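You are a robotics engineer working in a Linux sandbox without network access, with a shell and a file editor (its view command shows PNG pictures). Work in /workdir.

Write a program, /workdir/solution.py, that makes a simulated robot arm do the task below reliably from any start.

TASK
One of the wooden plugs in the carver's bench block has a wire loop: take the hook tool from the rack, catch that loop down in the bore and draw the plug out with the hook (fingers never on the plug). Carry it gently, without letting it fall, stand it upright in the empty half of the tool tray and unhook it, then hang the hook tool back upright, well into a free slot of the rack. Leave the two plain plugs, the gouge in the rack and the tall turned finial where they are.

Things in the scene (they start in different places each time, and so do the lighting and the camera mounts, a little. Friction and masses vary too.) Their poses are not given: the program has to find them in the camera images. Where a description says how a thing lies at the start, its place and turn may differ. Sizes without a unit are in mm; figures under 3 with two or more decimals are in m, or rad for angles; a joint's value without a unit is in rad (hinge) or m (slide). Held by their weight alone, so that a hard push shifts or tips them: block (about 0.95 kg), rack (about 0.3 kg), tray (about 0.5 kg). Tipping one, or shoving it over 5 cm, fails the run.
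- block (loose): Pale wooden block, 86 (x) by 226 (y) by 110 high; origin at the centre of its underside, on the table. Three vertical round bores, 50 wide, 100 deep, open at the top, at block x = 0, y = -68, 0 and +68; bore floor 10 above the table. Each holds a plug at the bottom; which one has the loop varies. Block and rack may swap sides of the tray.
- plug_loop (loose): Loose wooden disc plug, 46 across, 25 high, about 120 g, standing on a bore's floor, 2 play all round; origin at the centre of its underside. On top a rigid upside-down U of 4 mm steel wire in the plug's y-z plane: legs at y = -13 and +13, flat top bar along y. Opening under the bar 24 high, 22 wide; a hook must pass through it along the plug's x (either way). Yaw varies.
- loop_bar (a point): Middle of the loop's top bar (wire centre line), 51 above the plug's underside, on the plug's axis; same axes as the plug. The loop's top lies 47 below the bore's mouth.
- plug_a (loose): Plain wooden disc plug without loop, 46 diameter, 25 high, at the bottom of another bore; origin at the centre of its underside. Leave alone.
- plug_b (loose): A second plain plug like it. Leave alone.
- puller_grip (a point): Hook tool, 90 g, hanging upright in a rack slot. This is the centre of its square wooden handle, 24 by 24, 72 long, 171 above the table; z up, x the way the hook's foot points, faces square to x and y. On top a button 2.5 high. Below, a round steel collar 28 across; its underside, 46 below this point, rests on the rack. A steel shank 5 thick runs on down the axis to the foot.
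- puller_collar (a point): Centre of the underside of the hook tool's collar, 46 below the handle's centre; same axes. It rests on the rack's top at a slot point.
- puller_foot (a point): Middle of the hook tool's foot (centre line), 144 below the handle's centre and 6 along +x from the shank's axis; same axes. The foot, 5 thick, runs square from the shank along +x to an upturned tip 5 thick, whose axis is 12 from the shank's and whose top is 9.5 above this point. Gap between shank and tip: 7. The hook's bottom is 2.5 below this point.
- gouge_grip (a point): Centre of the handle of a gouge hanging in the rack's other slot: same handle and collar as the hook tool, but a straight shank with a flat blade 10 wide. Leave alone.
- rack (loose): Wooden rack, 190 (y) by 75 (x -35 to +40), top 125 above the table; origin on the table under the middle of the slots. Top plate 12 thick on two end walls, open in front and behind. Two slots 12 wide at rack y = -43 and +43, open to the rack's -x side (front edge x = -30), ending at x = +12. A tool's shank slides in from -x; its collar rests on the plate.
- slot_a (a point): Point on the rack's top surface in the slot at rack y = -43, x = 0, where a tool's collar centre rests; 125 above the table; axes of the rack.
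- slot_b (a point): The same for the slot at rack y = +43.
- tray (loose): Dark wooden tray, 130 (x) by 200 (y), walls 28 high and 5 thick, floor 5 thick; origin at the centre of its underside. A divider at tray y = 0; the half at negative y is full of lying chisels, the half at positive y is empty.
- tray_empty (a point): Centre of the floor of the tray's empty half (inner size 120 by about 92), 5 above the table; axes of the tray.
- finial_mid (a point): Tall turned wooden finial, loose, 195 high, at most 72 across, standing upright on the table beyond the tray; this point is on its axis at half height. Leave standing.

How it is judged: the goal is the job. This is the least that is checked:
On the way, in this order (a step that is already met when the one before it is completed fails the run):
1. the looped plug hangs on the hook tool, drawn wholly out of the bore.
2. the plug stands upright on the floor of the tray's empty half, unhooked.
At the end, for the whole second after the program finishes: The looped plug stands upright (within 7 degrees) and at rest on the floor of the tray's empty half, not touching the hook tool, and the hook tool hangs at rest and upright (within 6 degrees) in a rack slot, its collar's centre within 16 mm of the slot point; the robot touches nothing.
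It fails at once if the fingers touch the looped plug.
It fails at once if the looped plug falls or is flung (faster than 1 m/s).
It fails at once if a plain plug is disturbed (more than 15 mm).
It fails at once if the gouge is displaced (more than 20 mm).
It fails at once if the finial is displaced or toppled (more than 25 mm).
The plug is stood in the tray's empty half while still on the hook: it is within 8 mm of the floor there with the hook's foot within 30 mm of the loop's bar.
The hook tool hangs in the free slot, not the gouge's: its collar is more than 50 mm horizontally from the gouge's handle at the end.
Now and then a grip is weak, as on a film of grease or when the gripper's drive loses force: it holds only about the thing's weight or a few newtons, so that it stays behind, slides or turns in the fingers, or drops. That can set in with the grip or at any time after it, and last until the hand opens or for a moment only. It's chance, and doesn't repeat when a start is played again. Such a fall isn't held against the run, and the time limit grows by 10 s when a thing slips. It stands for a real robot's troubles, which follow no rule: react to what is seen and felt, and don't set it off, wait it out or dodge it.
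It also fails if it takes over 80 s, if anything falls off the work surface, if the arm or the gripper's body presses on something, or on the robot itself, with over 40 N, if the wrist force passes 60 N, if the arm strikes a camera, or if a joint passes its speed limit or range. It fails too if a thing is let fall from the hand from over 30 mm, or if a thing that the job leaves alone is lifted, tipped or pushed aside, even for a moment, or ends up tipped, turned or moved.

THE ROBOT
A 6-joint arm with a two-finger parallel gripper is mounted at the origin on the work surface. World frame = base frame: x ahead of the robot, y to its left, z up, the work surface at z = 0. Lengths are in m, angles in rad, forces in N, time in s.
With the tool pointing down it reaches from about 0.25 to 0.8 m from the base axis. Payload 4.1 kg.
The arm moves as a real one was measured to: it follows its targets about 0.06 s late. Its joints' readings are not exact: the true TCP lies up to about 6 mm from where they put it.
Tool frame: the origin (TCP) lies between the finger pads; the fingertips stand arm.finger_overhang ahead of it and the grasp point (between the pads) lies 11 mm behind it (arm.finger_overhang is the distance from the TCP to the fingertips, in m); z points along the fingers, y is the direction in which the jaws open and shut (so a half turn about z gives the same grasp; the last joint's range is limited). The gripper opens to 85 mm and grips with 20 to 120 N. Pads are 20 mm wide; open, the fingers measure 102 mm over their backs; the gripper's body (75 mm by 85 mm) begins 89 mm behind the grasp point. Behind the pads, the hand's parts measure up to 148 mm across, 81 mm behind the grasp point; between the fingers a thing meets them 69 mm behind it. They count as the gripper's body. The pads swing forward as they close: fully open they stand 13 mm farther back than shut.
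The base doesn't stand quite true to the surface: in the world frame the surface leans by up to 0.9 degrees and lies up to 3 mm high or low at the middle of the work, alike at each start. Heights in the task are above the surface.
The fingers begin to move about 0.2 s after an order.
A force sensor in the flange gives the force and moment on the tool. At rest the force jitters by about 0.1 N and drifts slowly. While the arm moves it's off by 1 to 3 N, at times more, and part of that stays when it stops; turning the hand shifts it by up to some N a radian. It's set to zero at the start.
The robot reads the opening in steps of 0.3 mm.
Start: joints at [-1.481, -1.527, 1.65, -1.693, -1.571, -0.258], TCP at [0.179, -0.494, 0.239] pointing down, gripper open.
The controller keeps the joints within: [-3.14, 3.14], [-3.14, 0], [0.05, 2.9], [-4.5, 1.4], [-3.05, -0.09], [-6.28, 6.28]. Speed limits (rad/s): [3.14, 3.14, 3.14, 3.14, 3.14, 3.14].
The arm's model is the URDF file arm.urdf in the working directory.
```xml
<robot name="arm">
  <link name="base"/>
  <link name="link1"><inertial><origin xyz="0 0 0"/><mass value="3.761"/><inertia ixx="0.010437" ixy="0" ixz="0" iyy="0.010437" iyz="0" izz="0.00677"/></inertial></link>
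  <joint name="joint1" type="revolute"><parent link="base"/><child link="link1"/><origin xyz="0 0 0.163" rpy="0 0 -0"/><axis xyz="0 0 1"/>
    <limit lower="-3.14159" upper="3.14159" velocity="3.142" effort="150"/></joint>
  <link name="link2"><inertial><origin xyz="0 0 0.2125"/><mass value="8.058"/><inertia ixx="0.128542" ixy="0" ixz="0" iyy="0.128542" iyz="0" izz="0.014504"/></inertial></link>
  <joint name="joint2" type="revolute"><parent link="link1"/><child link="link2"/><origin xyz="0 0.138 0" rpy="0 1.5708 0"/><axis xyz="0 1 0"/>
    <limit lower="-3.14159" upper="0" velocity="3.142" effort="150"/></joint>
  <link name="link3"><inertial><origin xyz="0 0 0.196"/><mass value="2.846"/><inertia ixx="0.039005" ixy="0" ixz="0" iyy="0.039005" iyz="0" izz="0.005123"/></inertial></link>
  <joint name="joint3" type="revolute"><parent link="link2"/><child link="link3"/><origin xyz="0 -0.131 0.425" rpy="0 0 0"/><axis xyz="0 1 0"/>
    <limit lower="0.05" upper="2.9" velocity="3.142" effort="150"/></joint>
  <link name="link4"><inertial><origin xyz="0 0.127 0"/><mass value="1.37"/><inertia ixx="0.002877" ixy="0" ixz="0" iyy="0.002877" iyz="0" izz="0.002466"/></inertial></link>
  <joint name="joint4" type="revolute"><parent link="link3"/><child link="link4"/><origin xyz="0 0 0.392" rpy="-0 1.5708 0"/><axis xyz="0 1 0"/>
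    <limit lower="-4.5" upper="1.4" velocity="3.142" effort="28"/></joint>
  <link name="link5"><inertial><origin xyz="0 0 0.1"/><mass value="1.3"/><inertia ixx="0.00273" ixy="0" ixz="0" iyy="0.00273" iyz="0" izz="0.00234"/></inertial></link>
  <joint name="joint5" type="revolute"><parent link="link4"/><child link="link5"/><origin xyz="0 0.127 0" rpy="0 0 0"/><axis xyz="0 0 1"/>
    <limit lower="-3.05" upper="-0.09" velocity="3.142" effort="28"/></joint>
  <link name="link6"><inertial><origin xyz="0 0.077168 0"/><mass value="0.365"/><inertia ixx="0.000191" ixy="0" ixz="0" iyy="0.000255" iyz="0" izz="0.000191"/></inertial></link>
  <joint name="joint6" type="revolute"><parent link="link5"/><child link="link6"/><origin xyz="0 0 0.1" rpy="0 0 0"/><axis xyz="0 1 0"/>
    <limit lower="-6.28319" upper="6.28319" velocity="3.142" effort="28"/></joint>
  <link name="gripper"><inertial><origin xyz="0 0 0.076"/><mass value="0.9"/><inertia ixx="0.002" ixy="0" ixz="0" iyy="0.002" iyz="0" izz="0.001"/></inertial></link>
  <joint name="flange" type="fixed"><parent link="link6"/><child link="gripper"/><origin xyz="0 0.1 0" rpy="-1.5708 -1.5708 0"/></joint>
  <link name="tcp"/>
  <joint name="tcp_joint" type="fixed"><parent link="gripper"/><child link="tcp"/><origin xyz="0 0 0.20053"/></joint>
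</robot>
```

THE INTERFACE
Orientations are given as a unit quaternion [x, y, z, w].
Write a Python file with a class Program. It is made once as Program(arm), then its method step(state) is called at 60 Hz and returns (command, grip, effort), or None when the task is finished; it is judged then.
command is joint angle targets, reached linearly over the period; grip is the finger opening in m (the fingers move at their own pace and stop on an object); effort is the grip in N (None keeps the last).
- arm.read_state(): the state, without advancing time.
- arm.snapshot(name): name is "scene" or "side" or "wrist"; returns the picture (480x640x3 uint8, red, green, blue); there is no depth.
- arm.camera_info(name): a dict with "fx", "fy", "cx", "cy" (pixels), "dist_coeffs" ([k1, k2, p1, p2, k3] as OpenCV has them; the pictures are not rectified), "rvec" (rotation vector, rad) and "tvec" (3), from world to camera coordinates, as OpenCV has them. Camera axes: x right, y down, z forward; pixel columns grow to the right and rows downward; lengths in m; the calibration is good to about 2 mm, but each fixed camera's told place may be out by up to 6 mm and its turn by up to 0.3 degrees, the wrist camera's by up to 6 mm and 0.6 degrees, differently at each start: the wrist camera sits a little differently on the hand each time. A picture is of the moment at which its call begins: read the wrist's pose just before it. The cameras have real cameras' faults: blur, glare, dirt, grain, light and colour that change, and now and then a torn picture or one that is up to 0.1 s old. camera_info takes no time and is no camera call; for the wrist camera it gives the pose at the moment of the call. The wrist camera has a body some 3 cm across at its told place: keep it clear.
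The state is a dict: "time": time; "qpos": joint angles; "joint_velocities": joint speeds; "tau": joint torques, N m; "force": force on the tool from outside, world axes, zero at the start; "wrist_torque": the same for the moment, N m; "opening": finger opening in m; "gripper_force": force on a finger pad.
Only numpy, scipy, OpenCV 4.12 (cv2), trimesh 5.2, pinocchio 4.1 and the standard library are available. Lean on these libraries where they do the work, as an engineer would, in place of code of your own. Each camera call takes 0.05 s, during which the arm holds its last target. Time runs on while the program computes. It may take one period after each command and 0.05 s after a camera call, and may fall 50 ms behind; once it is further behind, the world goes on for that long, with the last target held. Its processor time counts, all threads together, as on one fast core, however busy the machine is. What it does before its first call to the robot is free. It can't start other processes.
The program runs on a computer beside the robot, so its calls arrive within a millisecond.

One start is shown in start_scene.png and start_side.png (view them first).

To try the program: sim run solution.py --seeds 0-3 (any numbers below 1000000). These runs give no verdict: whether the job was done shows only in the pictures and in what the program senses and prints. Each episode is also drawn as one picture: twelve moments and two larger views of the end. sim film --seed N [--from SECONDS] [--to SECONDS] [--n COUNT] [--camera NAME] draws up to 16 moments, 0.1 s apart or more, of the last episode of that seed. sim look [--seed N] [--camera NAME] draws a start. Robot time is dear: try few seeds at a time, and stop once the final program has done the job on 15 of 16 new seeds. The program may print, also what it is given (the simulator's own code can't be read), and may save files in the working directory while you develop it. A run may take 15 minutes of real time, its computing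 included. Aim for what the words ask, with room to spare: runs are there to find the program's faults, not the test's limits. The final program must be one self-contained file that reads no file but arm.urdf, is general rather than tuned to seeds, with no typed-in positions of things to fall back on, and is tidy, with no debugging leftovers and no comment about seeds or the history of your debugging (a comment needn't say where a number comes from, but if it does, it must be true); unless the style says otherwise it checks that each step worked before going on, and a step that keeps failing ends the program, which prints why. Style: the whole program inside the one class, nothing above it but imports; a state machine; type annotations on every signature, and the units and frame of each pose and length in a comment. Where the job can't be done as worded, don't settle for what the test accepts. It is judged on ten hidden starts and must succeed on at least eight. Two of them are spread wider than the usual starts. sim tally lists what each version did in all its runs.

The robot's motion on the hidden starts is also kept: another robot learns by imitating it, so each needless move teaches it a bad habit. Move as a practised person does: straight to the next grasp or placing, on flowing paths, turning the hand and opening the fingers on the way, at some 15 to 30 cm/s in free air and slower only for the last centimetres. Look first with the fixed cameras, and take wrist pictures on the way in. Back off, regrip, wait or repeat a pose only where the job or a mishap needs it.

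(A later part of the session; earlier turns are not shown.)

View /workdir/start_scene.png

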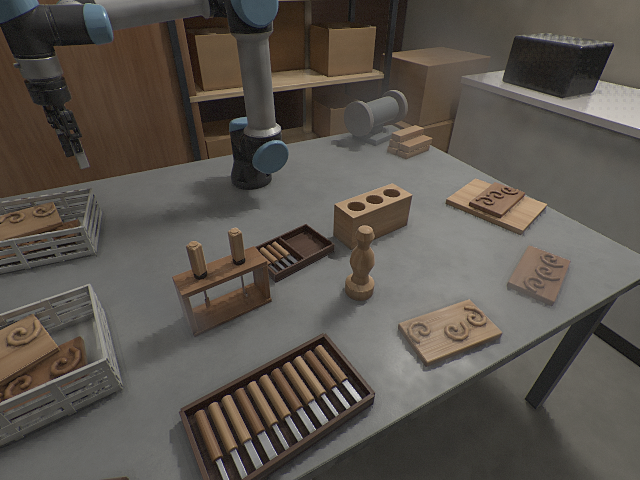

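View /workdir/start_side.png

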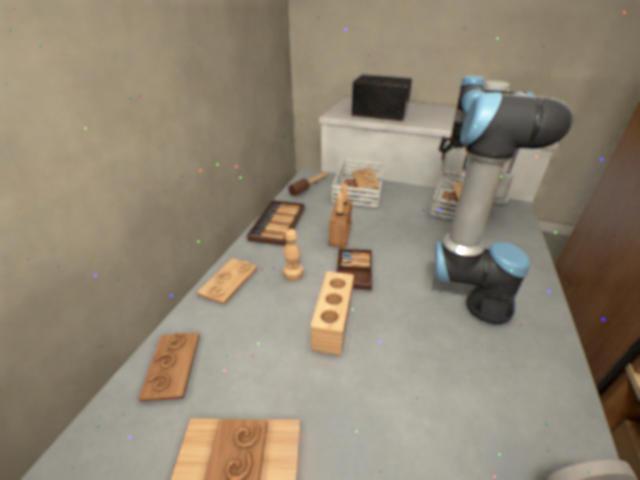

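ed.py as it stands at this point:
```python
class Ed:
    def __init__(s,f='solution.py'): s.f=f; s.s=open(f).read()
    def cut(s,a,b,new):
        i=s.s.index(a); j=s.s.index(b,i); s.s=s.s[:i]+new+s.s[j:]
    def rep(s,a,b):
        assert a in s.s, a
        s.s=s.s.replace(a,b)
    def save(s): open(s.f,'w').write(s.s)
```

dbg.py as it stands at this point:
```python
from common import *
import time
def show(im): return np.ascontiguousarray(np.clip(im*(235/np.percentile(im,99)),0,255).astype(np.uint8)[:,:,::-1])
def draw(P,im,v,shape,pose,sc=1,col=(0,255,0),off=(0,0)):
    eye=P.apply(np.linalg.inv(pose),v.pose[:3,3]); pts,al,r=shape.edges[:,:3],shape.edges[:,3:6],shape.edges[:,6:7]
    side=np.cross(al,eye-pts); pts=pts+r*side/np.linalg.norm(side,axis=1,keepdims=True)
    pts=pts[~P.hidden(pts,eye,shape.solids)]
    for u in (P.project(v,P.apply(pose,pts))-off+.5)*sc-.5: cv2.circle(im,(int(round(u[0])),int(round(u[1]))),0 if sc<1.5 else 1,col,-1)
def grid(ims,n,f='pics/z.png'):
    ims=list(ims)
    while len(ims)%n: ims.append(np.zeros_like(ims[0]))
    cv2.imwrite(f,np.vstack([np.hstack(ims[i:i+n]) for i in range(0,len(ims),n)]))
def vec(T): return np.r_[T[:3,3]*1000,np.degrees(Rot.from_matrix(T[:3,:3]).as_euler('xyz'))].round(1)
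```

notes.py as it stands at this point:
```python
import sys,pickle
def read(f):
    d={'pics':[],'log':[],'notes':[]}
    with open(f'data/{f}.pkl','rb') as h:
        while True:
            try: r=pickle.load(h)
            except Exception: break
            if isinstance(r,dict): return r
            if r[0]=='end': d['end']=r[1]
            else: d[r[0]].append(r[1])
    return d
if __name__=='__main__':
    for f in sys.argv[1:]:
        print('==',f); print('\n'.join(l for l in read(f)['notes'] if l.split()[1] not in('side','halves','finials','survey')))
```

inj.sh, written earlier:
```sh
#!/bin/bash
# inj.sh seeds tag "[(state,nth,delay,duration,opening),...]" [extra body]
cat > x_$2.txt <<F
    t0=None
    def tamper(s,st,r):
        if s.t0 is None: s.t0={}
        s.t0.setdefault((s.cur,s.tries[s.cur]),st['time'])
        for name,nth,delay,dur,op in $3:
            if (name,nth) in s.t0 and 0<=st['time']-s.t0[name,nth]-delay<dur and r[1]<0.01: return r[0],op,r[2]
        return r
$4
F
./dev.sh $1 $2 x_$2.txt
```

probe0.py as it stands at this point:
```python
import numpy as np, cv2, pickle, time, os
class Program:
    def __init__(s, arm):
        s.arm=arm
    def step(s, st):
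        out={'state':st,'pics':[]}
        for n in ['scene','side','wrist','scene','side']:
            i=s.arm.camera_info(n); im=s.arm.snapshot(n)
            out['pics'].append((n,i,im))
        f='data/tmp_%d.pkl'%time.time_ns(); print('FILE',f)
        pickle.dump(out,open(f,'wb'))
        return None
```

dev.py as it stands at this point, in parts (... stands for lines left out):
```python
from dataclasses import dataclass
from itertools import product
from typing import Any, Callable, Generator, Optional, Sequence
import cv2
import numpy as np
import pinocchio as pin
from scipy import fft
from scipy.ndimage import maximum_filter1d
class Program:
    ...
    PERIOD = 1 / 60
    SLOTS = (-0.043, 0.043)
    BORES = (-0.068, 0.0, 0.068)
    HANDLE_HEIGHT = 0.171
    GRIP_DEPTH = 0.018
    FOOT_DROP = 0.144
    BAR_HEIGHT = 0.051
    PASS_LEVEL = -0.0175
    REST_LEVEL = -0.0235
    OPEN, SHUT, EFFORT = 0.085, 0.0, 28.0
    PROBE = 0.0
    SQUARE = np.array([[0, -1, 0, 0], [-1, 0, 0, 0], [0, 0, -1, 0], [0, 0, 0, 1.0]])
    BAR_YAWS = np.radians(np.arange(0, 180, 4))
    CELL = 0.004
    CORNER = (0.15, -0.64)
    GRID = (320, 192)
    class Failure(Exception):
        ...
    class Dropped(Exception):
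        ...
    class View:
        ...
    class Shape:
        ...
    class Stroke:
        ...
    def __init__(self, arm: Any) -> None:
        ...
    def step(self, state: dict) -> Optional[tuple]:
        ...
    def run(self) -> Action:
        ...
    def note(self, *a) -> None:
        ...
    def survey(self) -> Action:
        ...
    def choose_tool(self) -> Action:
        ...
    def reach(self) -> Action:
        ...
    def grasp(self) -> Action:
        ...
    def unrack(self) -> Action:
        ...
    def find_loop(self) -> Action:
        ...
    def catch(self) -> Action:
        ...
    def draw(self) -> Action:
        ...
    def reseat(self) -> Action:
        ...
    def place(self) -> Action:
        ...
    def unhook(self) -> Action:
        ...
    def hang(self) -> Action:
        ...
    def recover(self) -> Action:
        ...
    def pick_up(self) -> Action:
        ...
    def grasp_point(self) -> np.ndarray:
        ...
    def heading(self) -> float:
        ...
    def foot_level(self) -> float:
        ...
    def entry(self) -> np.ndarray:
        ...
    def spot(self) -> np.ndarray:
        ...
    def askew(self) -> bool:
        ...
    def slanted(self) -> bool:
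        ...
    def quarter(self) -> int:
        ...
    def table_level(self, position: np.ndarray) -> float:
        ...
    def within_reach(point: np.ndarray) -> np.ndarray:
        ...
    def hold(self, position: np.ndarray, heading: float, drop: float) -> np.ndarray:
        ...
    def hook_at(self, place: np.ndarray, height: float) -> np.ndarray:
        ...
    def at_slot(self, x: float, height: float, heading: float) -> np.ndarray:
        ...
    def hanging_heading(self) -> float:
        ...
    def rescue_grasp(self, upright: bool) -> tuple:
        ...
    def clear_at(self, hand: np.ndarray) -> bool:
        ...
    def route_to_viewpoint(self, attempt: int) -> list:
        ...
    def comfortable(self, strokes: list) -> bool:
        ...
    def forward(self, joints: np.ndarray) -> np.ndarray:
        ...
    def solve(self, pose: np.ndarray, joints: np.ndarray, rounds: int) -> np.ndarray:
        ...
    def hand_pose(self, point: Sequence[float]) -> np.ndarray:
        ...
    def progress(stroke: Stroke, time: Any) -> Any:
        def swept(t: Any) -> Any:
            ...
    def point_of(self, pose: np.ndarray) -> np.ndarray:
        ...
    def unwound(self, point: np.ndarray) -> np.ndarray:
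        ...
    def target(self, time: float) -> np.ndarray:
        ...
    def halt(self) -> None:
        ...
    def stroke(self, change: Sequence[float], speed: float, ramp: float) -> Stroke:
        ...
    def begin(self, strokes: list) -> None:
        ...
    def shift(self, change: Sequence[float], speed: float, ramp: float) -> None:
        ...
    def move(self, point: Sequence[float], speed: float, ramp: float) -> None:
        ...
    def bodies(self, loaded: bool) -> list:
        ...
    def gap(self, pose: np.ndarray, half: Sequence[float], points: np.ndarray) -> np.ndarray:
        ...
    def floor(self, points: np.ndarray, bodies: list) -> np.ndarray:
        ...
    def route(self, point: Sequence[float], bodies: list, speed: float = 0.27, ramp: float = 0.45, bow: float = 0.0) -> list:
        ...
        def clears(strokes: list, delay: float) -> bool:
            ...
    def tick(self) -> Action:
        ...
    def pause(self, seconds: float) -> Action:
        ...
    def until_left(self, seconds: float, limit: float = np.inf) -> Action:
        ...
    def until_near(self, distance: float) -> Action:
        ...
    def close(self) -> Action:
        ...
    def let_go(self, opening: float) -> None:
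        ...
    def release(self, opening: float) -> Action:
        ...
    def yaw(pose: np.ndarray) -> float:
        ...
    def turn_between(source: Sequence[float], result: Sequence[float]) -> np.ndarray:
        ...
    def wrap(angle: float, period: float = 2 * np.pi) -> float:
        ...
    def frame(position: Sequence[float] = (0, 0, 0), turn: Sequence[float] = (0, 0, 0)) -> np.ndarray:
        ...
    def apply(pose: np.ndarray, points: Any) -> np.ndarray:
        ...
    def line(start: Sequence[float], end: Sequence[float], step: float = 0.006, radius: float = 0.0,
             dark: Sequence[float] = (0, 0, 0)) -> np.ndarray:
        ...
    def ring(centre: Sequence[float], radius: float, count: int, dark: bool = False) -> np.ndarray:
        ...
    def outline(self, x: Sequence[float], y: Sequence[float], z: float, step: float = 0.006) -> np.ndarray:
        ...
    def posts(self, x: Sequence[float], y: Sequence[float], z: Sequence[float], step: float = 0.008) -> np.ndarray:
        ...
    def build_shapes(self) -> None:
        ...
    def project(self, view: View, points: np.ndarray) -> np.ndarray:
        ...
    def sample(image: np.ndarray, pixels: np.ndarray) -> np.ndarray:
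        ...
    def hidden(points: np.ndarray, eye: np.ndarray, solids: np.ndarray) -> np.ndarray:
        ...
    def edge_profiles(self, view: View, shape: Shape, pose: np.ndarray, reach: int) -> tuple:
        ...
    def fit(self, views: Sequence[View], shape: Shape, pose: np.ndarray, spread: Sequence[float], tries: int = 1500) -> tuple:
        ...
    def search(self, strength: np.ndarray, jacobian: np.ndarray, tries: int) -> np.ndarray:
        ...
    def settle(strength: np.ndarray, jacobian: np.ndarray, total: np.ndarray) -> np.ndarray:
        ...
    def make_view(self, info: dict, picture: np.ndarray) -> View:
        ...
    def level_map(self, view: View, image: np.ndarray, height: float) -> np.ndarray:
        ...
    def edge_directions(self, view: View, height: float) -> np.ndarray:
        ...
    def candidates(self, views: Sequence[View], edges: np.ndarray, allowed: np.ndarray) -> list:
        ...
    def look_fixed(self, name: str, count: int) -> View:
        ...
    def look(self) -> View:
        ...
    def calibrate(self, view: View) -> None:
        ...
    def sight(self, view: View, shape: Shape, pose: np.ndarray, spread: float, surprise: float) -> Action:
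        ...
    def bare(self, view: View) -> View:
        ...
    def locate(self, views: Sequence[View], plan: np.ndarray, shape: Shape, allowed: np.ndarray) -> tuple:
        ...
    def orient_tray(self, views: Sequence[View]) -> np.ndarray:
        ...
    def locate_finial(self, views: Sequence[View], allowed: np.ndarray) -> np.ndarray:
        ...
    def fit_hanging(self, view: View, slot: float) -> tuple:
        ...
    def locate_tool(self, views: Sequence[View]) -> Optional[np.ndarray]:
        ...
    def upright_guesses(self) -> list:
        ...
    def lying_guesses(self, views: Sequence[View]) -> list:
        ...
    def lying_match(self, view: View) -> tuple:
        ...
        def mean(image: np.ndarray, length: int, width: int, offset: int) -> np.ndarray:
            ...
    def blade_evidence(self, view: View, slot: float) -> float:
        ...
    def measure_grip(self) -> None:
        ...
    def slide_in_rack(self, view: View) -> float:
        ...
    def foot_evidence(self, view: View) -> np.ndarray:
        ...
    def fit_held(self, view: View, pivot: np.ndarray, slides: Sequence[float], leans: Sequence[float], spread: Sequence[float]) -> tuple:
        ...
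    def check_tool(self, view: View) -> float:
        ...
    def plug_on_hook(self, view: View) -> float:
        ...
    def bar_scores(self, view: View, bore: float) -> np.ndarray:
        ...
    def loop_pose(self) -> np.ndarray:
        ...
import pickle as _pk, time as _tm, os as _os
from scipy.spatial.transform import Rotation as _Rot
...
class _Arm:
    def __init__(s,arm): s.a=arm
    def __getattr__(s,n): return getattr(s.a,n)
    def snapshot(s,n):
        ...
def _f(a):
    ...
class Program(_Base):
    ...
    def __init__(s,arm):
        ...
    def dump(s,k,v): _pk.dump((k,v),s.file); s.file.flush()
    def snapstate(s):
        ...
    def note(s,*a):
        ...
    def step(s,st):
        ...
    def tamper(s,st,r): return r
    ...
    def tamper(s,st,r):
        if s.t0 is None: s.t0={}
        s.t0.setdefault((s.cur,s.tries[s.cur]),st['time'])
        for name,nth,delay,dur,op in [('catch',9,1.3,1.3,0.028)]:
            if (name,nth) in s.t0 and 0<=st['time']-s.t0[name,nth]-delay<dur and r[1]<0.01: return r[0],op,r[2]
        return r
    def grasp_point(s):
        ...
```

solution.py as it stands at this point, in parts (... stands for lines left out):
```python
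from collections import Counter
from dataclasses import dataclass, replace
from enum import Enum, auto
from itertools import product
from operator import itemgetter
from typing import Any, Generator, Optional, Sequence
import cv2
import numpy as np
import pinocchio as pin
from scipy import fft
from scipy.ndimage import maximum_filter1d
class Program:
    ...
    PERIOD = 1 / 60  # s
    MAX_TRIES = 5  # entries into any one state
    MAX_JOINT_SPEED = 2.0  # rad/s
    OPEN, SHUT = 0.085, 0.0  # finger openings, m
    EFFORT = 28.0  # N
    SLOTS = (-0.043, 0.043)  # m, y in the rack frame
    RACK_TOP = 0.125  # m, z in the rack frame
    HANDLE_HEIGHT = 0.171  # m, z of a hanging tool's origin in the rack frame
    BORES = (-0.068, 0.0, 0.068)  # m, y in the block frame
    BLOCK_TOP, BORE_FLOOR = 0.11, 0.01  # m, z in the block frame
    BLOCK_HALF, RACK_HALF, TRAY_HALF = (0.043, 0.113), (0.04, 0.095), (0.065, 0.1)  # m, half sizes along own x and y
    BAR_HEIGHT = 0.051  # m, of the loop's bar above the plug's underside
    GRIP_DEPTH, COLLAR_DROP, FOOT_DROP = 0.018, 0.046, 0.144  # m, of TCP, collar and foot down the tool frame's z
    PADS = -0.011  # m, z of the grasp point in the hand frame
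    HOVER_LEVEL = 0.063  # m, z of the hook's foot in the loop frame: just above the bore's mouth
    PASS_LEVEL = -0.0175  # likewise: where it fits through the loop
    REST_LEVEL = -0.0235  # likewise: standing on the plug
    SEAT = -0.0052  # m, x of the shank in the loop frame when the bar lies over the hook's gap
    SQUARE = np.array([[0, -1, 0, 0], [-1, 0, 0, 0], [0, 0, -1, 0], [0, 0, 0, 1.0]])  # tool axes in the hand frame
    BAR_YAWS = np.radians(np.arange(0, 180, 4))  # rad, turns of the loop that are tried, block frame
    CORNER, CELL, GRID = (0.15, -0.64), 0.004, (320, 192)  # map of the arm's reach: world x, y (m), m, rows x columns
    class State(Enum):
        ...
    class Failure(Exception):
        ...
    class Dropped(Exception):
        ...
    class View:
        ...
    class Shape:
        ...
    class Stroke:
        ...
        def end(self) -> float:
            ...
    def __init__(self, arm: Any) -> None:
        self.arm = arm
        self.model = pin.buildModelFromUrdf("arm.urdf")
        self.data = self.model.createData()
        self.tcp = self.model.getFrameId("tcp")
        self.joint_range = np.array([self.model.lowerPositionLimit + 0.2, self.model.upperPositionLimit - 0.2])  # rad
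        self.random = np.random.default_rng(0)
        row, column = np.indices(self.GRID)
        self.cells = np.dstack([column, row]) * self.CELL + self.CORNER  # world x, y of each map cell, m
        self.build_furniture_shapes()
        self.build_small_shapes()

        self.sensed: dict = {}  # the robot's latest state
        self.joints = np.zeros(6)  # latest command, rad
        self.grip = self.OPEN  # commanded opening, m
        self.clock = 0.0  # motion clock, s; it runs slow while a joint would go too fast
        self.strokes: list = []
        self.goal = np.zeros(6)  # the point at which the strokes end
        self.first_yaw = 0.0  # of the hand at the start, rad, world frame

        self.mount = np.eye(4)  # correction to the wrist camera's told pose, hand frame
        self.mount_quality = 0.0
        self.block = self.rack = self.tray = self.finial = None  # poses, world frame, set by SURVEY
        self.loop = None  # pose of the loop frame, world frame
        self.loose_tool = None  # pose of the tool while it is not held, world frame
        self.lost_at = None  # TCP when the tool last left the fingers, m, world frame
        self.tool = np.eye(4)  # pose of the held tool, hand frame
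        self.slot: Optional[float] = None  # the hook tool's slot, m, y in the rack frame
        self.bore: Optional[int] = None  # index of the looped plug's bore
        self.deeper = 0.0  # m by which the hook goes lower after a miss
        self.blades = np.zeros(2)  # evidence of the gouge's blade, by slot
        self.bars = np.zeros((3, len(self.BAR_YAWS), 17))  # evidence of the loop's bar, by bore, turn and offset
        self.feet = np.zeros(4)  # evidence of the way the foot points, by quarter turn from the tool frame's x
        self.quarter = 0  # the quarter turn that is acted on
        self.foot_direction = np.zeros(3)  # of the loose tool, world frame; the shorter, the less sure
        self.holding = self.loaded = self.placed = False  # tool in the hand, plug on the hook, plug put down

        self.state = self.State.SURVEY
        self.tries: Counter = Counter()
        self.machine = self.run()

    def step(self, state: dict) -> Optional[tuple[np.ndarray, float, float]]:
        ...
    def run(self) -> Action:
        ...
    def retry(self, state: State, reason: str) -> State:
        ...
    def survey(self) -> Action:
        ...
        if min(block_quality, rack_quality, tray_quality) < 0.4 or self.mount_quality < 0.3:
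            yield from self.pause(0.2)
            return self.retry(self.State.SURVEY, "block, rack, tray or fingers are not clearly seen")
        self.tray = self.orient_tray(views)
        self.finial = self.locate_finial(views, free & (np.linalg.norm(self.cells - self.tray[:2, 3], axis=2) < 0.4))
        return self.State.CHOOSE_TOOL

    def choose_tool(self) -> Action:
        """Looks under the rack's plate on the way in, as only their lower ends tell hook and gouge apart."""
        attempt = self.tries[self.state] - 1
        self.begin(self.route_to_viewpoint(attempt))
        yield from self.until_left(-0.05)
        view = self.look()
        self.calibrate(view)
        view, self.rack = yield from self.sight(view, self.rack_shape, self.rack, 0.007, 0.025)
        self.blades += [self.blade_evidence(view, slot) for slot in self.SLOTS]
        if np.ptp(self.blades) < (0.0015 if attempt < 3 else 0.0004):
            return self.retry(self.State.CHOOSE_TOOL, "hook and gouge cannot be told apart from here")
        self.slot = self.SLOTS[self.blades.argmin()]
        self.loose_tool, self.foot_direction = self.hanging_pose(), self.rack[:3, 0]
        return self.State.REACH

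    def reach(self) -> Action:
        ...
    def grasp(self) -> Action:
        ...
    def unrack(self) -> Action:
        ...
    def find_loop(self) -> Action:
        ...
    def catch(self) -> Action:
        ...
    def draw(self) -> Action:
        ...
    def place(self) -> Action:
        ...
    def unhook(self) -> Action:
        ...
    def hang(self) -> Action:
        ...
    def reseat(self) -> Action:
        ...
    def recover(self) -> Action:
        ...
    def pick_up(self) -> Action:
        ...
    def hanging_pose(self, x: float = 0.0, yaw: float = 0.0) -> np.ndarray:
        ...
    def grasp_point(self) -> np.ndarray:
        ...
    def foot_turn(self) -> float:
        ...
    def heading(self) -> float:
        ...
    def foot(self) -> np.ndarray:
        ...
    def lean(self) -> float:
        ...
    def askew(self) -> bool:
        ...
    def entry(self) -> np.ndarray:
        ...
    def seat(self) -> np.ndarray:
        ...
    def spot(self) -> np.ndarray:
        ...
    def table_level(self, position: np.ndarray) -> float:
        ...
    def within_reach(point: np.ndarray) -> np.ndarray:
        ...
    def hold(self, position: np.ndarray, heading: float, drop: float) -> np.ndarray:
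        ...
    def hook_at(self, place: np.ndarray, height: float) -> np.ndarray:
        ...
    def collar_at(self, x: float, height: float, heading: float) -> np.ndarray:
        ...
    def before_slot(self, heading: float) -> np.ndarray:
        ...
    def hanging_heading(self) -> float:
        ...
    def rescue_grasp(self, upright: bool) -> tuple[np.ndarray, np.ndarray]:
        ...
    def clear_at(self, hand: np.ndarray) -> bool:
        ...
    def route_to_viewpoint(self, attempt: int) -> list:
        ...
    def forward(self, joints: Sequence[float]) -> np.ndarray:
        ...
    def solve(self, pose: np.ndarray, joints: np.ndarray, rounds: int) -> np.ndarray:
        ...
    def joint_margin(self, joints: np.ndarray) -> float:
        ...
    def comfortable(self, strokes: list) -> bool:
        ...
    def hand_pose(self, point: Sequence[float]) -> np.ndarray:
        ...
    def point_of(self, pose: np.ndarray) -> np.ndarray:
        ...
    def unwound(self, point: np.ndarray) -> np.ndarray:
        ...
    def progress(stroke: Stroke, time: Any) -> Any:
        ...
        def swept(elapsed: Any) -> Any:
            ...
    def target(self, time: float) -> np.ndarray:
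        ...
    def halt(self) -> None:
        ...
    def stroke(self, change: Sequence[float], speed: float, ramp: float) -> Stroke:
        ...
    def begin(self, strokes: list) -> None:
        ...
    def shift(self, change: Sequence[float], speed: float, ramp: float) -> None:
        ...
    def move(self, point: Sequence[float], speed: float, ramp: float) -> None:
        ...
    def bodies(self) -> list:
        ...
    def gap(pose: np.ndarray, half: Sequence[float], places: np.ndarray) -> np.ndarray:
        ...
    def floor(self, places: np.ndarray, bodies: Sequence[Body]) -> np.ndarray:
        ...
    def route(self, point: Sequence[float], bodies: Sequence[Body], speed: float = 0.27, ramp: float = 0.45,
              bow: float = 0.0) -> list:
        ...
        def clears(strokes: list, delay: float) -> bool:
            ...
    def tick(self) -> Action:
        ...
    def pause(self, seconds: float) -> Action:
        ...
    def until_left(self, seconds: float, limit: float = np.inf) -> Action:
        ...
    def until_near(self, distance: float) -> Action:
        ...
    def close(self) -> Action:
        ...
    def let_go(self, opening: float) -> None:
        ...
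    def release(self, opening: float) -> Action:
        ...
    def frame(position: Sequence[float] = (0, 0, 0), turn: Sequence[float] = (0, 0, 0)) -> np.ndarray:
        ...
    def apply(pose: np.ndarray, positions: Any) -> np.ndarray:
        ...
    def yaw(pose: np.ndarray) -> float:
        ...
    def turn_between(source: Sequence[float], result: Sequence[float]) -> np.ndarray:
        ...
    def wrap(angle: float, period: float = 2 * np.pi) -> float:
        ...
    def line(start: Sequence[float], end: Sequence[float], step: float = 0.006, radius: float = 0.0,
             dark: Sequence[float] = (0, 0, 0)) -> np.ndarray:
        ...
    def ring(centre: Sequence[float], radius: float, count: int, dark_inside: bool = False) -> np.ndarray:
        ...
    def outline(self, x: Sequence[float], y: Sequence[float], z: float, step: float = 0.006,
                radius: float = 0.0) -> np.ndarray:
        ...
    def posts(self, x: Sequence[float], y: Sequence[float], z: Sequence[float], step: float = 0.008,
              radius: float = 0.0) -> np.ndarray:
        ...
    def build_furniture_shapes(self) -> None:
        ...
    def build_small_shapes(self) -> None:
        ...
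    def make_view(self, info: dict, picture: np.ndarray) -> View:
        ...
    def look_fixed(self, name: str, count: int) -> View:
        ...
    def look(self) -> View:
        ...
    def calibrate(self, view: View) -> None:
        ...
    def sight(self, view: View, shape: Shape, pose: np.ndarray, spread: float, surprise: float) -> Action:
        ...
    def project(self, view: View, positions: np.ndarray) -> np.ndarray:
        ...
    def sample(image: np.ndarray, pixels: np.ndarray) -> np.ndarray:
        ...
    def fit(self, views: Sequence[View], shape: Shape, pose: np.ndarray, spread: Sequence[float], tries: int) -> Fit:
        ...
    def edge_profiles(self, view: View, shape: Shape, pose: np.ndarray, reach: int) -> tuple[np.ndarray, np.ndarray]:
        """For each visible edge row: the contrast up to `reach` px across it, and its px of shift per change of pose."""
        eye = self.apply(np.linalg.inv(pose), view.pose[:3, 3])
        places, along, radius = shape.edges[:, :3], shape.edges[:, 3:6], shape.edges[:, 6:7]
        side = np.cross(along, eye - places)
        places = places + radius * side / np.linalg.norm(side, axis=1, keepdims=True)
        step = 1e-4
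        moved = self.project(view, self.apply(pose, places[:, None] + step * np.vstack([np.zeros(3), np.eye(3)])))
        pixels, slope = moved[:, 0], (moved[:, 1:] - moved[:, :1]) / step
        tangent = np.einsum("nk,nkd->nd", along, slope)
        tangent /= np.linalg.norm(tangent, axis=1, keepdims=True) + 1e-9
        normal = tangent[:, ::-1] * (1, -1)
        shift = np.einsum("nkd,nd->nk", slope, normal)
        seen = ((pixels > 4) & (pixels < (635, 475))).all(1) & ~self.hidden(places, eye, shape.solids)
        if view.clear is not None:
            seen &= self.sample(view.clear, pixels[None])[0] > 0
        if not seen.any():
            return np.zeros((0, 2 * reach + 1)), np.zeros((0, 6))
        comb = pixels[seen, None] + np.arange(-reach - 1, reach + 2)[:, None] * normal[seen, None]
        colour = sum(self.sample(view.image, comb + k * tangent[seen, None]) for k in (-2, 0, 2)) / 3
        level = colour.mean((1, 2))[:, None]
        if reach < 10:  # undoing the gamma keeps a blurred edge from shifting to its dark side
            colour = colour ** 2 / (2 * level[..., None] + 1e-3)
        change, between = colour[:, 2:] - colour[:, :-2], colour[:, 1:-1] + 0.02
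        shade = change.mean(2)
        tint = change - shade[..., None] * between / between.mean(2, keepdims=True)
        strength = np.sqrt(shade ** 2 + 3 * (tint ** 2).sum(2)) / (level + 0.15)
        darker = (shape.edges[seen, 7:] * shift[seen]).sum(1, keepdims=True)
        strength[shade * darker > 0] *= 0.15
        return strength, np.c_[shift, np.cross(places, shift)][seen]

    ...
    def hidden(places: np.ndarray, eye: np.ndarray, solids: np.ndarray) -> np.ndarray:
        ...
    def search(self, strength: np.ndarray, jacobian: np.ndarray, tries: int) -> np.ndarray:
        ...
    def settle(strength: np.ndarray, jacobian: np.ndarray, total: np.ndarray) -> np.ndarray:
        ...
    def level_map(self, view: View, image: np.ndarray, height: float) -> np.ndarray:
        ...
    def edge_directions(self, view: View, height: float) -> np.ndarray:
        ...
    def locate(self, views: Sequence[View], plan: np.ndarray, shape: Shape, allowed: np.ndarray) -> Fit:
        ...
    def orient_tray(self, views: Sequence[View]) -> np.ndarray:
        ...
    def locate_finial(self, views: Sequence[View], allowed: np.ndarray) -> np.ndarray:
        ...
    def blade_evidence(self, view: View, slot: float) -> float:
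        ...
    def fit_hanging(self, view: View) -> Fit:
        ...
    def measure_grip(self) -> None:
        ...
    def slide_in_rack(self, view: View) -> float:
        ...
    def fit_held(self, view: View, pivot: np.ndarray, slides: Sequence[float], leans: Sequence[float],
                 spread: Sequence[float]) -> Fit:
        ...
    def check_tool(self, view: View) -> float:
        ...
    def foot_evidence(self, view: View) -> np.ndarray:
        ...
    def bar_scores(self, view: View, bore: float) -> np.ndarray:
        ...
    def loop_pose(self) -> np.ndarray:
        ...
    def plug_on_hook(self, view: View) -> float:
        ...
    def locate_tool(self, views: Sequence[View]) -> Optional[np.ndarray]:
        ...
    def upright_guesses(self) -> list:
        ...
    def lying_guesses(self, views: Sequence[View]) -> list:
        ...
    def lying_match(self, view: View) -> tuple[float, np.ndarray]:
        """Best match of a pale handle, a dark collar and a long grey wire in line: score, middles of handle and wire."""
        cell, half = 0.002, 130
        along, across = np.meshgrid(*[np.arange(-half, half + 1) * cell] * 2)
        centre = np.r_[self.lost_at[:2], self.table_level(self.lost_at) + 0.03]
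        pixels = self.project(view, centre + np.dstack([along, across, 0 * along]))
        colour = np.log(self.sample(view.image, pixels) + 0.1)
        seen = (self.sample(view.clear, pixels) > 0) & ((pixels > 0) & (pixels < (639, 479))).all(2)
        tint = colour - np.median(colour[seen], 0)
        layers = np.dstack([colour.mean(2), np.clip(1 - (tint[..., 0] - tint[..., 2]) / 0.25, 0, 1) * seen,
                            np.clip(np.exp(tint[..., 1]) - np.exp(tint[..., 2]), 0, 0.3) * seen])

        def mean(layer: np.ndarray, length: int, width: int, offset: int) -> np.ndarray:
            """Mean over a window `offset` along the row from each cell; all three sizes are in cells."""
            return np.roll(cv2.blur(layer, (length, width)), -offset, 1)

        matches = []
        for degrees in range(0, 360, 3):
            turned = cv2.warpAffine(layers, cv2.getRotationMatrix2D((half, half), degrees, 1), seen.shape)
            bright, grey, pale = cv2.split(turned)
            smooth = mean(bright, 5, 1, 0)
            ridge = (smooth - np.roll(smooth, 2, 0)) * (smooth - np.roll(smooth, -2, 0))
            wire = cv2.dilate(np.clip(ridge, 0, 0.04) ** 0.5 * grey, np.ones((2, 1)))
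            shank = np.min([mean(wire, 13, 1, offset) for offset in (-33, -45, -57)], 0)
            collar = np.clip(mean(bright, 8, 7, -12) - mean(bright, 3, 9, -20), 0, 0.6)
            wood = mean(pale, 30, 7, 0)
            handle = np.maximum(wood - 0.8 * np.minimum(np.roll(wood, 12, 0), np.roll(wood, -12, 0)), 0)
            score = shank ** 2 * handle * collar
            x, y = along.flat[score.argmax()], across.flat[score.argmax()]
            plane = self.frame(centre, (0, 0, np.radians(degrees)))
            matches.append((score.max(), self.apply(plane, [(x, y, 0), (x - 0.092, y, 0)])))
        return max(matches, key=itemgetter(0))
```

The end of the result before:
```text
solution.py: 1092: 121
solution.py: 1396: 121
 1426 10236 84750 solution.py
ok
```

```bash
cd /workdir && python3 - <<'E'
from ed import Ed
e=Ed()
e.rep('"""For each visible edge row: the contrast up to `reach` px across it, and its px of shift per change of pose."""','"""For each visible edge row: the contrast up to `reach` px across it, and its px per change of pose."""')
e.rep('"""Best match of a pale handle, a dark collar and a long grey wire in line: score, middles of handle and wire."""','"""Best match of pale handle, dark collar and long grey shank in line: score, middles of handle and shank."""')
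e.save()
E
cat > wrap.txt <<'E'


import pickle as _pk, time as _tm
from scipy.spatial.transform import Rotation as _Rot
_Base=Program
class _Arm:
    def __init__(s,arm): s.a=arm
    def __getattr__(s,n): return getattr(s.a,n)
    def snapshot(s,n):
        st=s.a.read_state(); i=s.a.camera_info(n); im=s.a.snapshot(n)
        s.p.dump('pics',(n,i,im,st,s.p.snapstate())); return im
def _f(a):
    if isinstance(a,np.ndarray) and a.shape==(4,4): return str(np.r_[a[:3,3]*1000,np.degrees(_Rot.from_matrix(a[:3,:3]).as_euler('xyz'))].round(1).tolist())
    if isinstance(a,(list,tuple)): return '('+' '.join(_f(x) for x in a)+')'
    if isinstance(a,np.ndarray): return str(a.round(2).tolist())
    if isinstance(a,(float,np.floating)): return '%.2f'%a
    return str(a)
class Program(_Base):
    def __init__(s,arm):
        f='data/tmp_%d.pkl'%_tm.time_ns(); print('FILE',f); s.file=open(f,'wb'); a=_Arm(arm); a.p=s; s.last=None
        _Base.__init__(s,a)
    cur=property(lambda s:s.state.name.lower())
    def dump(s,k,v): _pk.dump((k,v),s.file); s.file.flush()
    def snapstate(s):
        d={k:np.copy(getattr(s,k)) for k in ('mount','rack','block','tray','tool','loose_tool','lost_at','loop','slot','bore','finial','holding','quarter') if getattr(s,k,None) is not None}; d['state']=s.cur; return d
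    def note(s,*a): s.dump('notes','%.2f '%s.sensed['time']+s.cur+' '+' '.join(_f(x) for x in a))
    def fit(s,views,shape,pose,spread,tries):
        r=_Base.fit(s,views,shape,pose,spread,tries)
        for n in('rack','block','tray','plug','finger'):
            if shape is getattr(s,n+'_shape') and len(views)==1: s.note(n,*r)
        return r
    def locate(s,*a): r=_Base.locate(s,*a); s.note('locate',*r); return r
    def fit_held(s,*a): r=_Base.fit_held(s,*a); s.note('held',*r); return r
    def fit_hanging(s,v): r=_Base.fit_hanging(s,v); s.note('hanging',np.linalg.inv(s.rack)@r[0],r[1]); return r
    def blade_evidence(s,*a): r=_Base.blade_evidence(s,*a); s.note('blade',r*1e3); return r
    def slide_in_rack(s,*a): r=_Base.slide_in_rack(s,*a); s.note('slide',r*1e3,s.tool,s.sensed['opening']*1e3); return r
    def bar_scores(s,*a): r=_Base.bar_scores(s,*a); s.note('bar',r.max()); return r
    def foot_evidence(s,*a): r=_Base.foot_evidence(s,*a); s.note('foot',r,s.feet); return r
    def locate_tool(s,*a): r=_Base.locate_tool(s,*a); s.note('found',r); return r
    def halt(s): s.note('halt',np.array(s.sensed['force'])); _Base.halt(s)
    def step(s,st):
        try: r=_Base.step(s,st)
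        except Exception:
            import traceback; print(traceback.format_exc()); r=None
        if r is None or s.last!=s.cur: s.last=s.cur; s.dump('end',s.snapstate()); s.note('-----')
        if r is None: return None
        r=s.tamper(st,r)
        s.dump('log',(st,np.copy(r[0]),r[1],s.cur))
        return r
    def tamper(s,st,r): return r
E
sed -i 's/s.tries\[s.cur\]/s.tries[s.state]/' inj.sh
cat > reg.py <<'E'
from dbg import *
from notes import read
import io,contextlib
def cls(f):
    g={}; exec(open(f).read(),g); return g['Program']
A,B=cls('v2.py'),cls('solution.py')
for f in ('wa_3','dc_9','df_0'):
    d=read(f); res=[]
    for C in (A,B):
        P=C(None); out=[]; W=d['pics']
        class Arm:
            k=0
            def read_state(s): return W[s.k][3]
            def camera_info(s,n): return W[s.k][1]
            def snapshot(s,n): s.k+=1; return W[s.k-1][2]
        P.arm=Arm(); P.sensed=W[0][3]; P.state=getattr(P,'state',None)
        t=time.process_time()
        for _ in P.survey(): pass
        out+=[vec(x) for x in (P.rack,P.block,P.tray,P.finial,P.mount)]; print('survey',time.process_time()-t)
        for k in range(4,len(W)):
            b=W[k][4]; P.arm.k=k; n=b['state']; P.holding=bool(b['holding']); P.mount=d['end']['mount']
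            for a in('rack','block','tool'):
                if a in b: setattr(P,a,b[a])
            P.slot=float(d['end']['slot'])
            if C is A: P.foot_turn=float(b['foot_turn'])
            else: P.quarter=round(float(b['foot_turn'])/(np.pi/2))
            v=P.look(); out.append(np.array([v.clear.mean()*100]))
            if n=='reach': out.append(vec((P.fit_hanging(v,P.slot) if C is A else P.fit_hanging(v))[0]))
            if n=='choose_tool': out.append(np.array([P.blade_evidence(v,s)*1e3 for s in P.SLOTS]))
            if n in('find_loop','catch'): P.check_tool(v); out+=[vec(P.tool)[:3],10*P.foot_evidence(v),10*np.array([P.bar_scores(v,y).max() for y in P.BORES]),vec(P.fit([v],P.block_shape,P.block,(.007,.007,.003,.004,.004,.03),3000)[0])]
        res.append(out)
    print(f,[round(float(abs(a-b).max()),1) for a,b in zip(*res)])
E
OMP_NUM_THREADS=1 python3 reg.py
cat > mc.py <<'E'
import sys,io,contextlib,time,numpy as np
exec(open('solution.py').read())
class K(Program):
    def __init__(s,L): super().__init__(None); s.L=L
    def survey(s):
        s.rack,s.block,s.tray,s.finial=(s.L[k].copy() for k in('rack','block','tray','finial')); return s.State.CHOOSE_TOOL; yield
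    def look(s): return s.View(None,s.forward(s.sensed['qpos'])@s.frame((0.071,-0.011,-0.181)),None,None)
    def calibrate(s,v): pass
    def sight(s,v,shape,pose,*a): return v,pose; yield
    def blade_evidence(s,v,slot): return 0.004*(slot!=s.L['slot'])
    def fit_hanging(s,v): return s.hanging_pose(yaw=s.L['hook']),0.5
    def measure_grip(s): pass
    def slide_in_rack(s,v): return 0
    def check_tool(s,v): return 0
    def foot_evidence(s,v): return np.eye(4)[s.quarter]
    def bar_scores(s,v,y):
        r=np.zeros((45,17))
        if y==s.BORES[s.L['bore']] and s.state.name!='DRAW': r[s.L['turn'],8]=0.5
        return r
    def plug_on_hook(s,v): return 0
    def fit(s,v,sh,p,*a): return p,0.6
def layout(r,w):
    F=Program.frame; U=lambda c,h: c+w*h*r.uniform(-1,1)
    while True:
        sd=r.choice([-1,1])
        L=dict(rack=F((U(.52,.11),sd*U(.29,.11),0),(0,0,U(0,.75))),block=F((U(.53,.1),-sd*U(.285,.095),0),(0,0,U(0,.33))),
           tray=F((U(.51,.1),U(.02,.09),0),(0,0,U(0,.31))),finial=F((U(.7,.055),U(.01,.07),0)),slot=r.choice([-.043,.043]),hook=U(0,.6),bore=r.integers(3),turn=r.integers(45))
        H=dict(rack=(.04,.095),block=(.043,.113),tray=(.065,.1),finial=(.03,.03)); ok=True
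        for a in H:
            g=np.array([(x*H[a][0],y*H[a][1],0) for x in np.linspace(-1,1,5) for y in np.linspace(-1,1,9)])
            for b in H:
                if a!=b and Program.gap(L[b],H[b],Program.apply(L[a],g)[:,:2]).min()<0.025: ok=False
        if ok: return L
def dist(P,pose,lo,hi,pts):
    l=P.apply(np.linalg.inv(pose),pts); return np.linalg.norm(np.maximum(np.maximum(lo-l,l-hi),0),axis=1)
def run(seed,w):
    L=layout(np.random.default_rng(seed),w); P=K(L); q=np.array([-1.481,-1.527,1.65,-1.693,-1.571,-0.258]); op=0.085; t=0; worst={}; err=(0,''); Q=[]; out=io.StringIO()
    hand=np.array([(x*a,y*b,z) for a,b in product((-1,1),repeat=2) for x,y,z in((0.01,0.05,0.0),(0.015,0.06,-0.05),(0.02,0.074,-0.09),(0.04,0.04,-0.1),(0.04,0.04,-0.2))]+[(0.086,-0.011,-0.166),(0,0,0)][:1])
    with contextlib.redirect_stdout(out):
      while t<80:
        r=P.step(dict(time=t,qpos=q,force=np.zeros(3),opening=op))
        if r is None: break
        q=r[0]; Q.append(q); op=max(op+np.clip(r[1]-op,-.0025,.0025),0.0234); t+=1/60
        if len(Q)%4: continue
        H=P.forward(q); e=np.linalg.norm(H[:3,3]-P.target(P.clock)[:3]); err=max(err,(e,P.state.name))
        links=np.array([P.data.oMi[k].translation.copy() for k in(3,4,5,6)]); links=np.vstack([links,np.linspace(links[0],links[1],6)])
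        gy=-L['slot']
        obs=dict(rack=(L['rack'],(-.03,-.095,0),(.035,.095,.125)),gouge=(L['rack'],(-.014,gy-.014,0),(.014,gy+.014,.21)),block=(L['block'],(-.043,-.113,0),(.043,.113,.11)),finial=(L['finial'],(-.03,-.03,0),(.03,.03,.195)))
        for k,o in obs.items():
            c=[dist(P,*o,P.apply(H,hand)).min(),dist(P,*o,links).min()-0.07]
            if P.holding and k in('gouge','finial'): c.append(dist(P,*o,P.apply(H@P.tool,[(0,0,z) for z in np.linspace(-.144-.047*P.loaded,0,12)])).min()-(.03 if P.loaded else .014))
            if k=='rack' and P.state.name in('GRASP','UNRACK','HANG'): c=c[1:]
            worst[k]=min(worst.get(k,(9,)),(min(c),P.state.name))
    Q=np.array(Q) if Q else np.zeros((1,6))
    return dict(seed=seed,t=t,msg=out.getvalue().strip(),err=err,worst=worst,q6=abs(Q[:,5]).max(),elbow=Q[:,2].min(),L=L)
if __name__=='__main__':
    from multiprocessing import Pool
    w=float(sys.argv[1]); R=Pool().starmap(run,[(s,w) for s in range(int(sys.argv[2]))])
    print('time',np.percentile([r['t'] for r in R],[0,50,100]).round(1),'q6',max(r['q6'] for r in R))
    for r in R:
        c=min((v[0],k,v[1]) for k,v in r['worst'].items()) if r['worst'] else (9,)
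        if not r['msg'].startswith('Fin') or r['err'][0]>0.002 or c[0]<0.008:
            L=r['L']; print(r['seed'],r['msg'][:70],'err %.0f %s'%(r['err'][0]*1e3,r['err'][1]),'clear',round(c[0]*1e3),c[1:],[np.r_[L[k][:2,3]*1e3,np.degrees(Program.yaw(L[k]))].round().tolist() for k in('rack','block')])
E
nproc; OMP_NUM_THREADS=1 python3 mc.py 1.0 120;  OMP_NUM_THREADS=1 python3 mc.py 1.4 120
```

```text
survey 0.81588506
survey 0.8351953979999998
wa_3 [0.0, 0.0, 0.0, 0.0, 0.0, 0.0, 0.0, 0.0, 0.0, 0.0, 0.0, 0.0, 0.0, 0.0, 0.0, 0.0, 0.0, 0.0, 0.0, 0.0, 0.0, 0.0, 0.0, 0.0, 0.0, 0.0, 0.0, 0.0, 0.0, 0.0, 0.0, 0.0, 0.0, 0.0]
survey 0.8241424189999997
survey 0.8673443189999999
dc_9 [0.0, 0.0, 0.0, 0.0, 0.0, 0.0, 0.0, 0.0, 0.0, 0.0, 0.0, 0.0, 0.0, 0.0, 0.0, 0.0, 0.0, 0.0, 0.0, 0.0, 0.0, 0.0, 0.0, 0.0, 0.0, 0.0, 0.0, 0.0, 0.0, 0.0, 0.0, 0.0]
survey 0.7798291200000005
survey 0.8656081589999998
df_0 [0.0, 0.0, 0.0, 0.0, 0.0, 0.0, 0.0, 0.0, 0.0, 0.0, 0.0, 0.0, 0.0, 0.0, 0.0, 0.0, 0.0, 0.0, 0.0, 0.0, 0.0, 0.0, 0.0, 0.0, 0.0, 0.0, 0.0, 0.0, 0.0]
4
time [18.6 20.9 25.2] q6 4.526679176445209
0 Finished: the hook tool is back in its slot. err 0 REACH clear 0 ('gouge', 'HANG') [[449.0, 370.0, 4.0], [490.0, -270.0, -18.0]]
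1 Finished: the hook tool is back in its slot. err 0 REACH clear 6 ('gouge', 'HANG') [[424.0, 362.0, -29.0], [505.0, -250.0, 7.0]]
4 Finished: the hook tool is back in its slot. err 0 REACH clear 6 ('gouge', 'HANG') [[522.0, 395.0, -36.0], [551.0, -262.0, 11.0]]
9 Finished: the hook tool is back in its slot. err 0 REACH clear 8 ('gouge', 'FIND_LOOP') [[609.0, -313.0, 25.0], [551.0, 299.0, 11.0]]
16 Finished: the hook tool is back in its slot. err 0 REACH clear 8 ('gouge', 'HANG') [[549.0, 323.0, -42.0], [619.0, -264.0, -16.0]]
17 Finished: the hook tool is back in its slot. err 0 REACH clear 7 ('gouge', 'HANG') [[445.0, 303.0, -11.0], [473.0, -263.0, -3.0]]
20 Finished: the hook tool is back in its slot. err 0 CHOOSE_TOOL clear 7 ('gouge', 'FIND_LOOP') [[428.0, 212.0, -10.0], [482.0, -307.0, 7.0]]
24 Finished: the hook tool is back in its slot. err 0 REACH clear 4 ('gouge', 'HANG') [[499.0, -306.0, 1.0], [543.0, 298.0, 14.0]]
26 Finished: the hook tool is back in its slot. err 0 REACH clear 7 ('gouge', 'FIND_LOOP') [[467.0, -301.0, 30.0], [497.0, 362.0, -10.0]]
39 Finished: the hook tool is back in its slot. err 0 REACH clear 6 ('gouge', 'HANG') [[516.0, -304.0, 41.0], [589.0, 212.0, 13.0]]
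40 Finished: the hook tool is back in its slot. err 0 REACH clear 7 ('gouge', 'FIND_LOOP') [[563.0, 387.0, -38.0], [568.0, -365.0, -1.0]]
46 Finished: the hook tool is back in its slot. err 0 REACH clear 7 ('gouge', 'HANG') [[439.0, -279.0, 39.0], [532.0, 275.0, -1.0]]
53 Finished: the hook tool is back in its slot. err 0 REACH clear 0 ('gouge', 'HANG') [[582.0, -377.0, 18.0], [446.0, 343.0, -5.0]]
63 Finished: the hook tool is back in its slot. err 0 REACH clear 7 ('gouge', 'HANG') [[585.0, -367.0, -1.0], [556.0, 300.0, 6.0]]
64 Finished: the hook tool is back in its slot. err 0 REACH clear 7 ('gouge', 'HANG') [[463.0, 380.0, -39.0], [544.0, -281.0, 16.0]]
72 Finished: the hook tool is back in its slot. err 0 CHOOSE_TOOL clear 6 ('gouge', 'HANG') [[411.0, 231.0, -33.0], [573.0, -249.0, 3.0]]
86 Finished: the hook tool is back in its slot. err 0 REACH clear 7 ('gouge', 'FIND_LOOP') [[449.0, 315.0, -11.0], [504.0, -341.0, 17.0]]
89 Finished: the hook tool is back in its slot. err 0 REACH clear 7 ('gouge', 'FIND_LOOP') [[579.0, 341.0, -41.0], [538.0, -361.0, 11.0]]
90 Finished: the hook tool is back in its slot. err 0 REACH clear 7 ('gouge', 'HANG') [[470.0, 363.0, -38.0], [613.0, -213.0, -7.0]]
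94 Finished: the hook tool is back in its slot. err 0 CHOOSE_TOOL clear 7 ('gouge', 'HANG') [[442.0, 380.0, 27.0], [592.0, -350.0, -5.0]]
96 Finished: the hook tool is back in its slot. err 0 REACH clear 7 ('gouge', 'FIND_LOOP') [[542.0, 272.0, -29.0], [542.0, -316.0, -2.0]]
103 Finished: the hook tool is back in its slot. err 0 REACH clear 0 ('gouge', 'HANG') [[412.0, -316.0, -15.0], [481.0, 277.0, 5.0]]
108 Finished: the hook tool is back in its slot. err 0 REACH clear 6 ('gouge', 'HANG') [[451.0, 256.0, -24.0], [572.0, -351.0, -16.0]]
116 Finished: the hook tool is back in its slot. err 0 REACH clear 7 ('gouge', 'FIND_LOOP') [[603.0, -391.0, 39.0], [532.0, 304.0, -8.0]]
time [ 0.  21.  26.3] q6 4.929317792664468
0 Finished: the hook tool is back in its slot. err 0 REACH clear 1 ('gouge', 'HANG') [[420.0, 402.0, 5.0], [474.0, -264.0, -25.0]]
4 Finished: the hook tool is back in its slot. err 0 REACH clear 7 ('gouge', 'HANG') [[523.0, 437.0, -50.0], [560.0, -252.0, 16.0]]
9 Finished: the hook tool is back in its slot. err 0 REACH clear 7 ('gouge', 'FIND_LOOP') [[645.0, -322.0, 35.0], [560.0, 304.0, 16.0]]
18 Finished: the hook tool is back in its slot. err 0 CHOOSE_TOOL clear 8 ('gouge', 'HANG') [[374.0, 363.0, 21.0], [565.0, -322.0, -20.0]]
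20 Finished: the hook tool is back in its slot. err 0 CHOOSE_TOOL clear 7 ('gouge', 'FIND_LOOP') [[392.0, 181.0, -15.0], [463.0, -316.0, 10.0]]
24 Finished: the hook tool is back in its slot. err 0 REACH clear 7 ('gouge', 'HANG') [[491.0, -313.0, 1.0], [548.0, 304.0, 20.0]]
26 Finished: the hook tool is back in its slot. err 0 REACH clear 7 ('gouge', 'FIND_LOOP') [[445.0, -306.0, 42.0], [484.0, 393.0, -14.0]]
30 Finished: the hook tool is back in its slot. err 0 REACH clear 7 ('gouge', 'HANG') [[602.0, -324.0, 29.0], [532.0, 387.0, -18.0]]
35 Finished: the hook tool is back in its slot. err 0 REACH clear 7 ('gouge', 'FIND_LOOP') [[507.0, -424.0, 54.0], [417.0, 152.0, -2.0]]
38 Finished: the hook tool is back in its slot. err 0 REACH clear 7 ('gouge', 'HANG') [[443.0, -358.0, 16.0], [651.0, 163.0, 18.0]]
40 Finished: the hook tool is back in its slot. err 0 REACH clear 7 ('gouge', 'HANG') [[580.0, 426.0, -53.0], [583.0, -397.0, -1.0]]
48 Finished: the hook tool is back in its slot. err 0 REACH clear 7 ('gouge', 'FIND_LOOP') [[549.0, -294.0, 23.0], [573.0, 382.0, 5.0]]
52 Finished: the hook tool is back in its slot. err 0 REACH clear 7 ('gouge', 'HANG') [[543.0, 296.0, -59.0], [544.0, -410.0, -5.0]]
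53 Finished: the hook tool is back in its slot. err 0 REACH clear 0 ('gouge', 'HANG') [[606.0, -412.0, 25.0], [412.0, 366.0, -7.0]]
72 Finished: the hook tool is back in its slot. err 0 CHOOSE_TOOL clear 7 ('gouge', 'HANG') [[368.0, 207.0, -46.0], [590.0, -235.0, 4.0]]
80 Stopped in CHOOSE_TOOL: the arm cannot look under the rack's plate. err 0  clear 9000 () [[372.0, 147.0, 11.0], [554.0, -212.0, 7.0]]
81 Finished: the hook tool is back in its slot. err 0 REACH clear 8 ('gouge', 'FIND_LOOP') [[431.0, -417.0, 13.0], [514.0, 286.0, -2.0]]
86 Finished: the hook tool is back in its slot. err 0 REACH clear 6 ('gouge', 'HANG') [[420.0, 326.0, -15.0], [493.0, -363.0, 24.0]]
96 Finished: the hook tool is back in its slot. err 0 REACH clear 7 ('gouge', 'FIND_LOOP') [[551.0, 265.0, -41.0], [546.0, -328.0, -2.0]]
103 Finished: the hook tool is back in its slot. err 0 REACH clear 0 ('gouge', 'HANG') [[369.0, -326.0, -20.0], [462.0, 274.0, 7.0]]
105 Finished: the hook tool is back in its slot. err 0 REACH clear 2 ('gouge', 'HANG') [[596.0, -225.0, 29.0], [517.0, 355.0, 8.0]]
108 Finished: the hook tool is back in its slot. err 0 REACH clear 8 ('gouge', 'HANG') [[424.0, 242.0, -33.0], [588.0, -378.0, -23.0]]
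116 Finished: the hook tool is back in its slot. err 26 HANG clear 7 ('gouge', 'FIND_LOOP') [[636.0, -431.0, 54.0], [532.0, 311.0, -11.0]]
```

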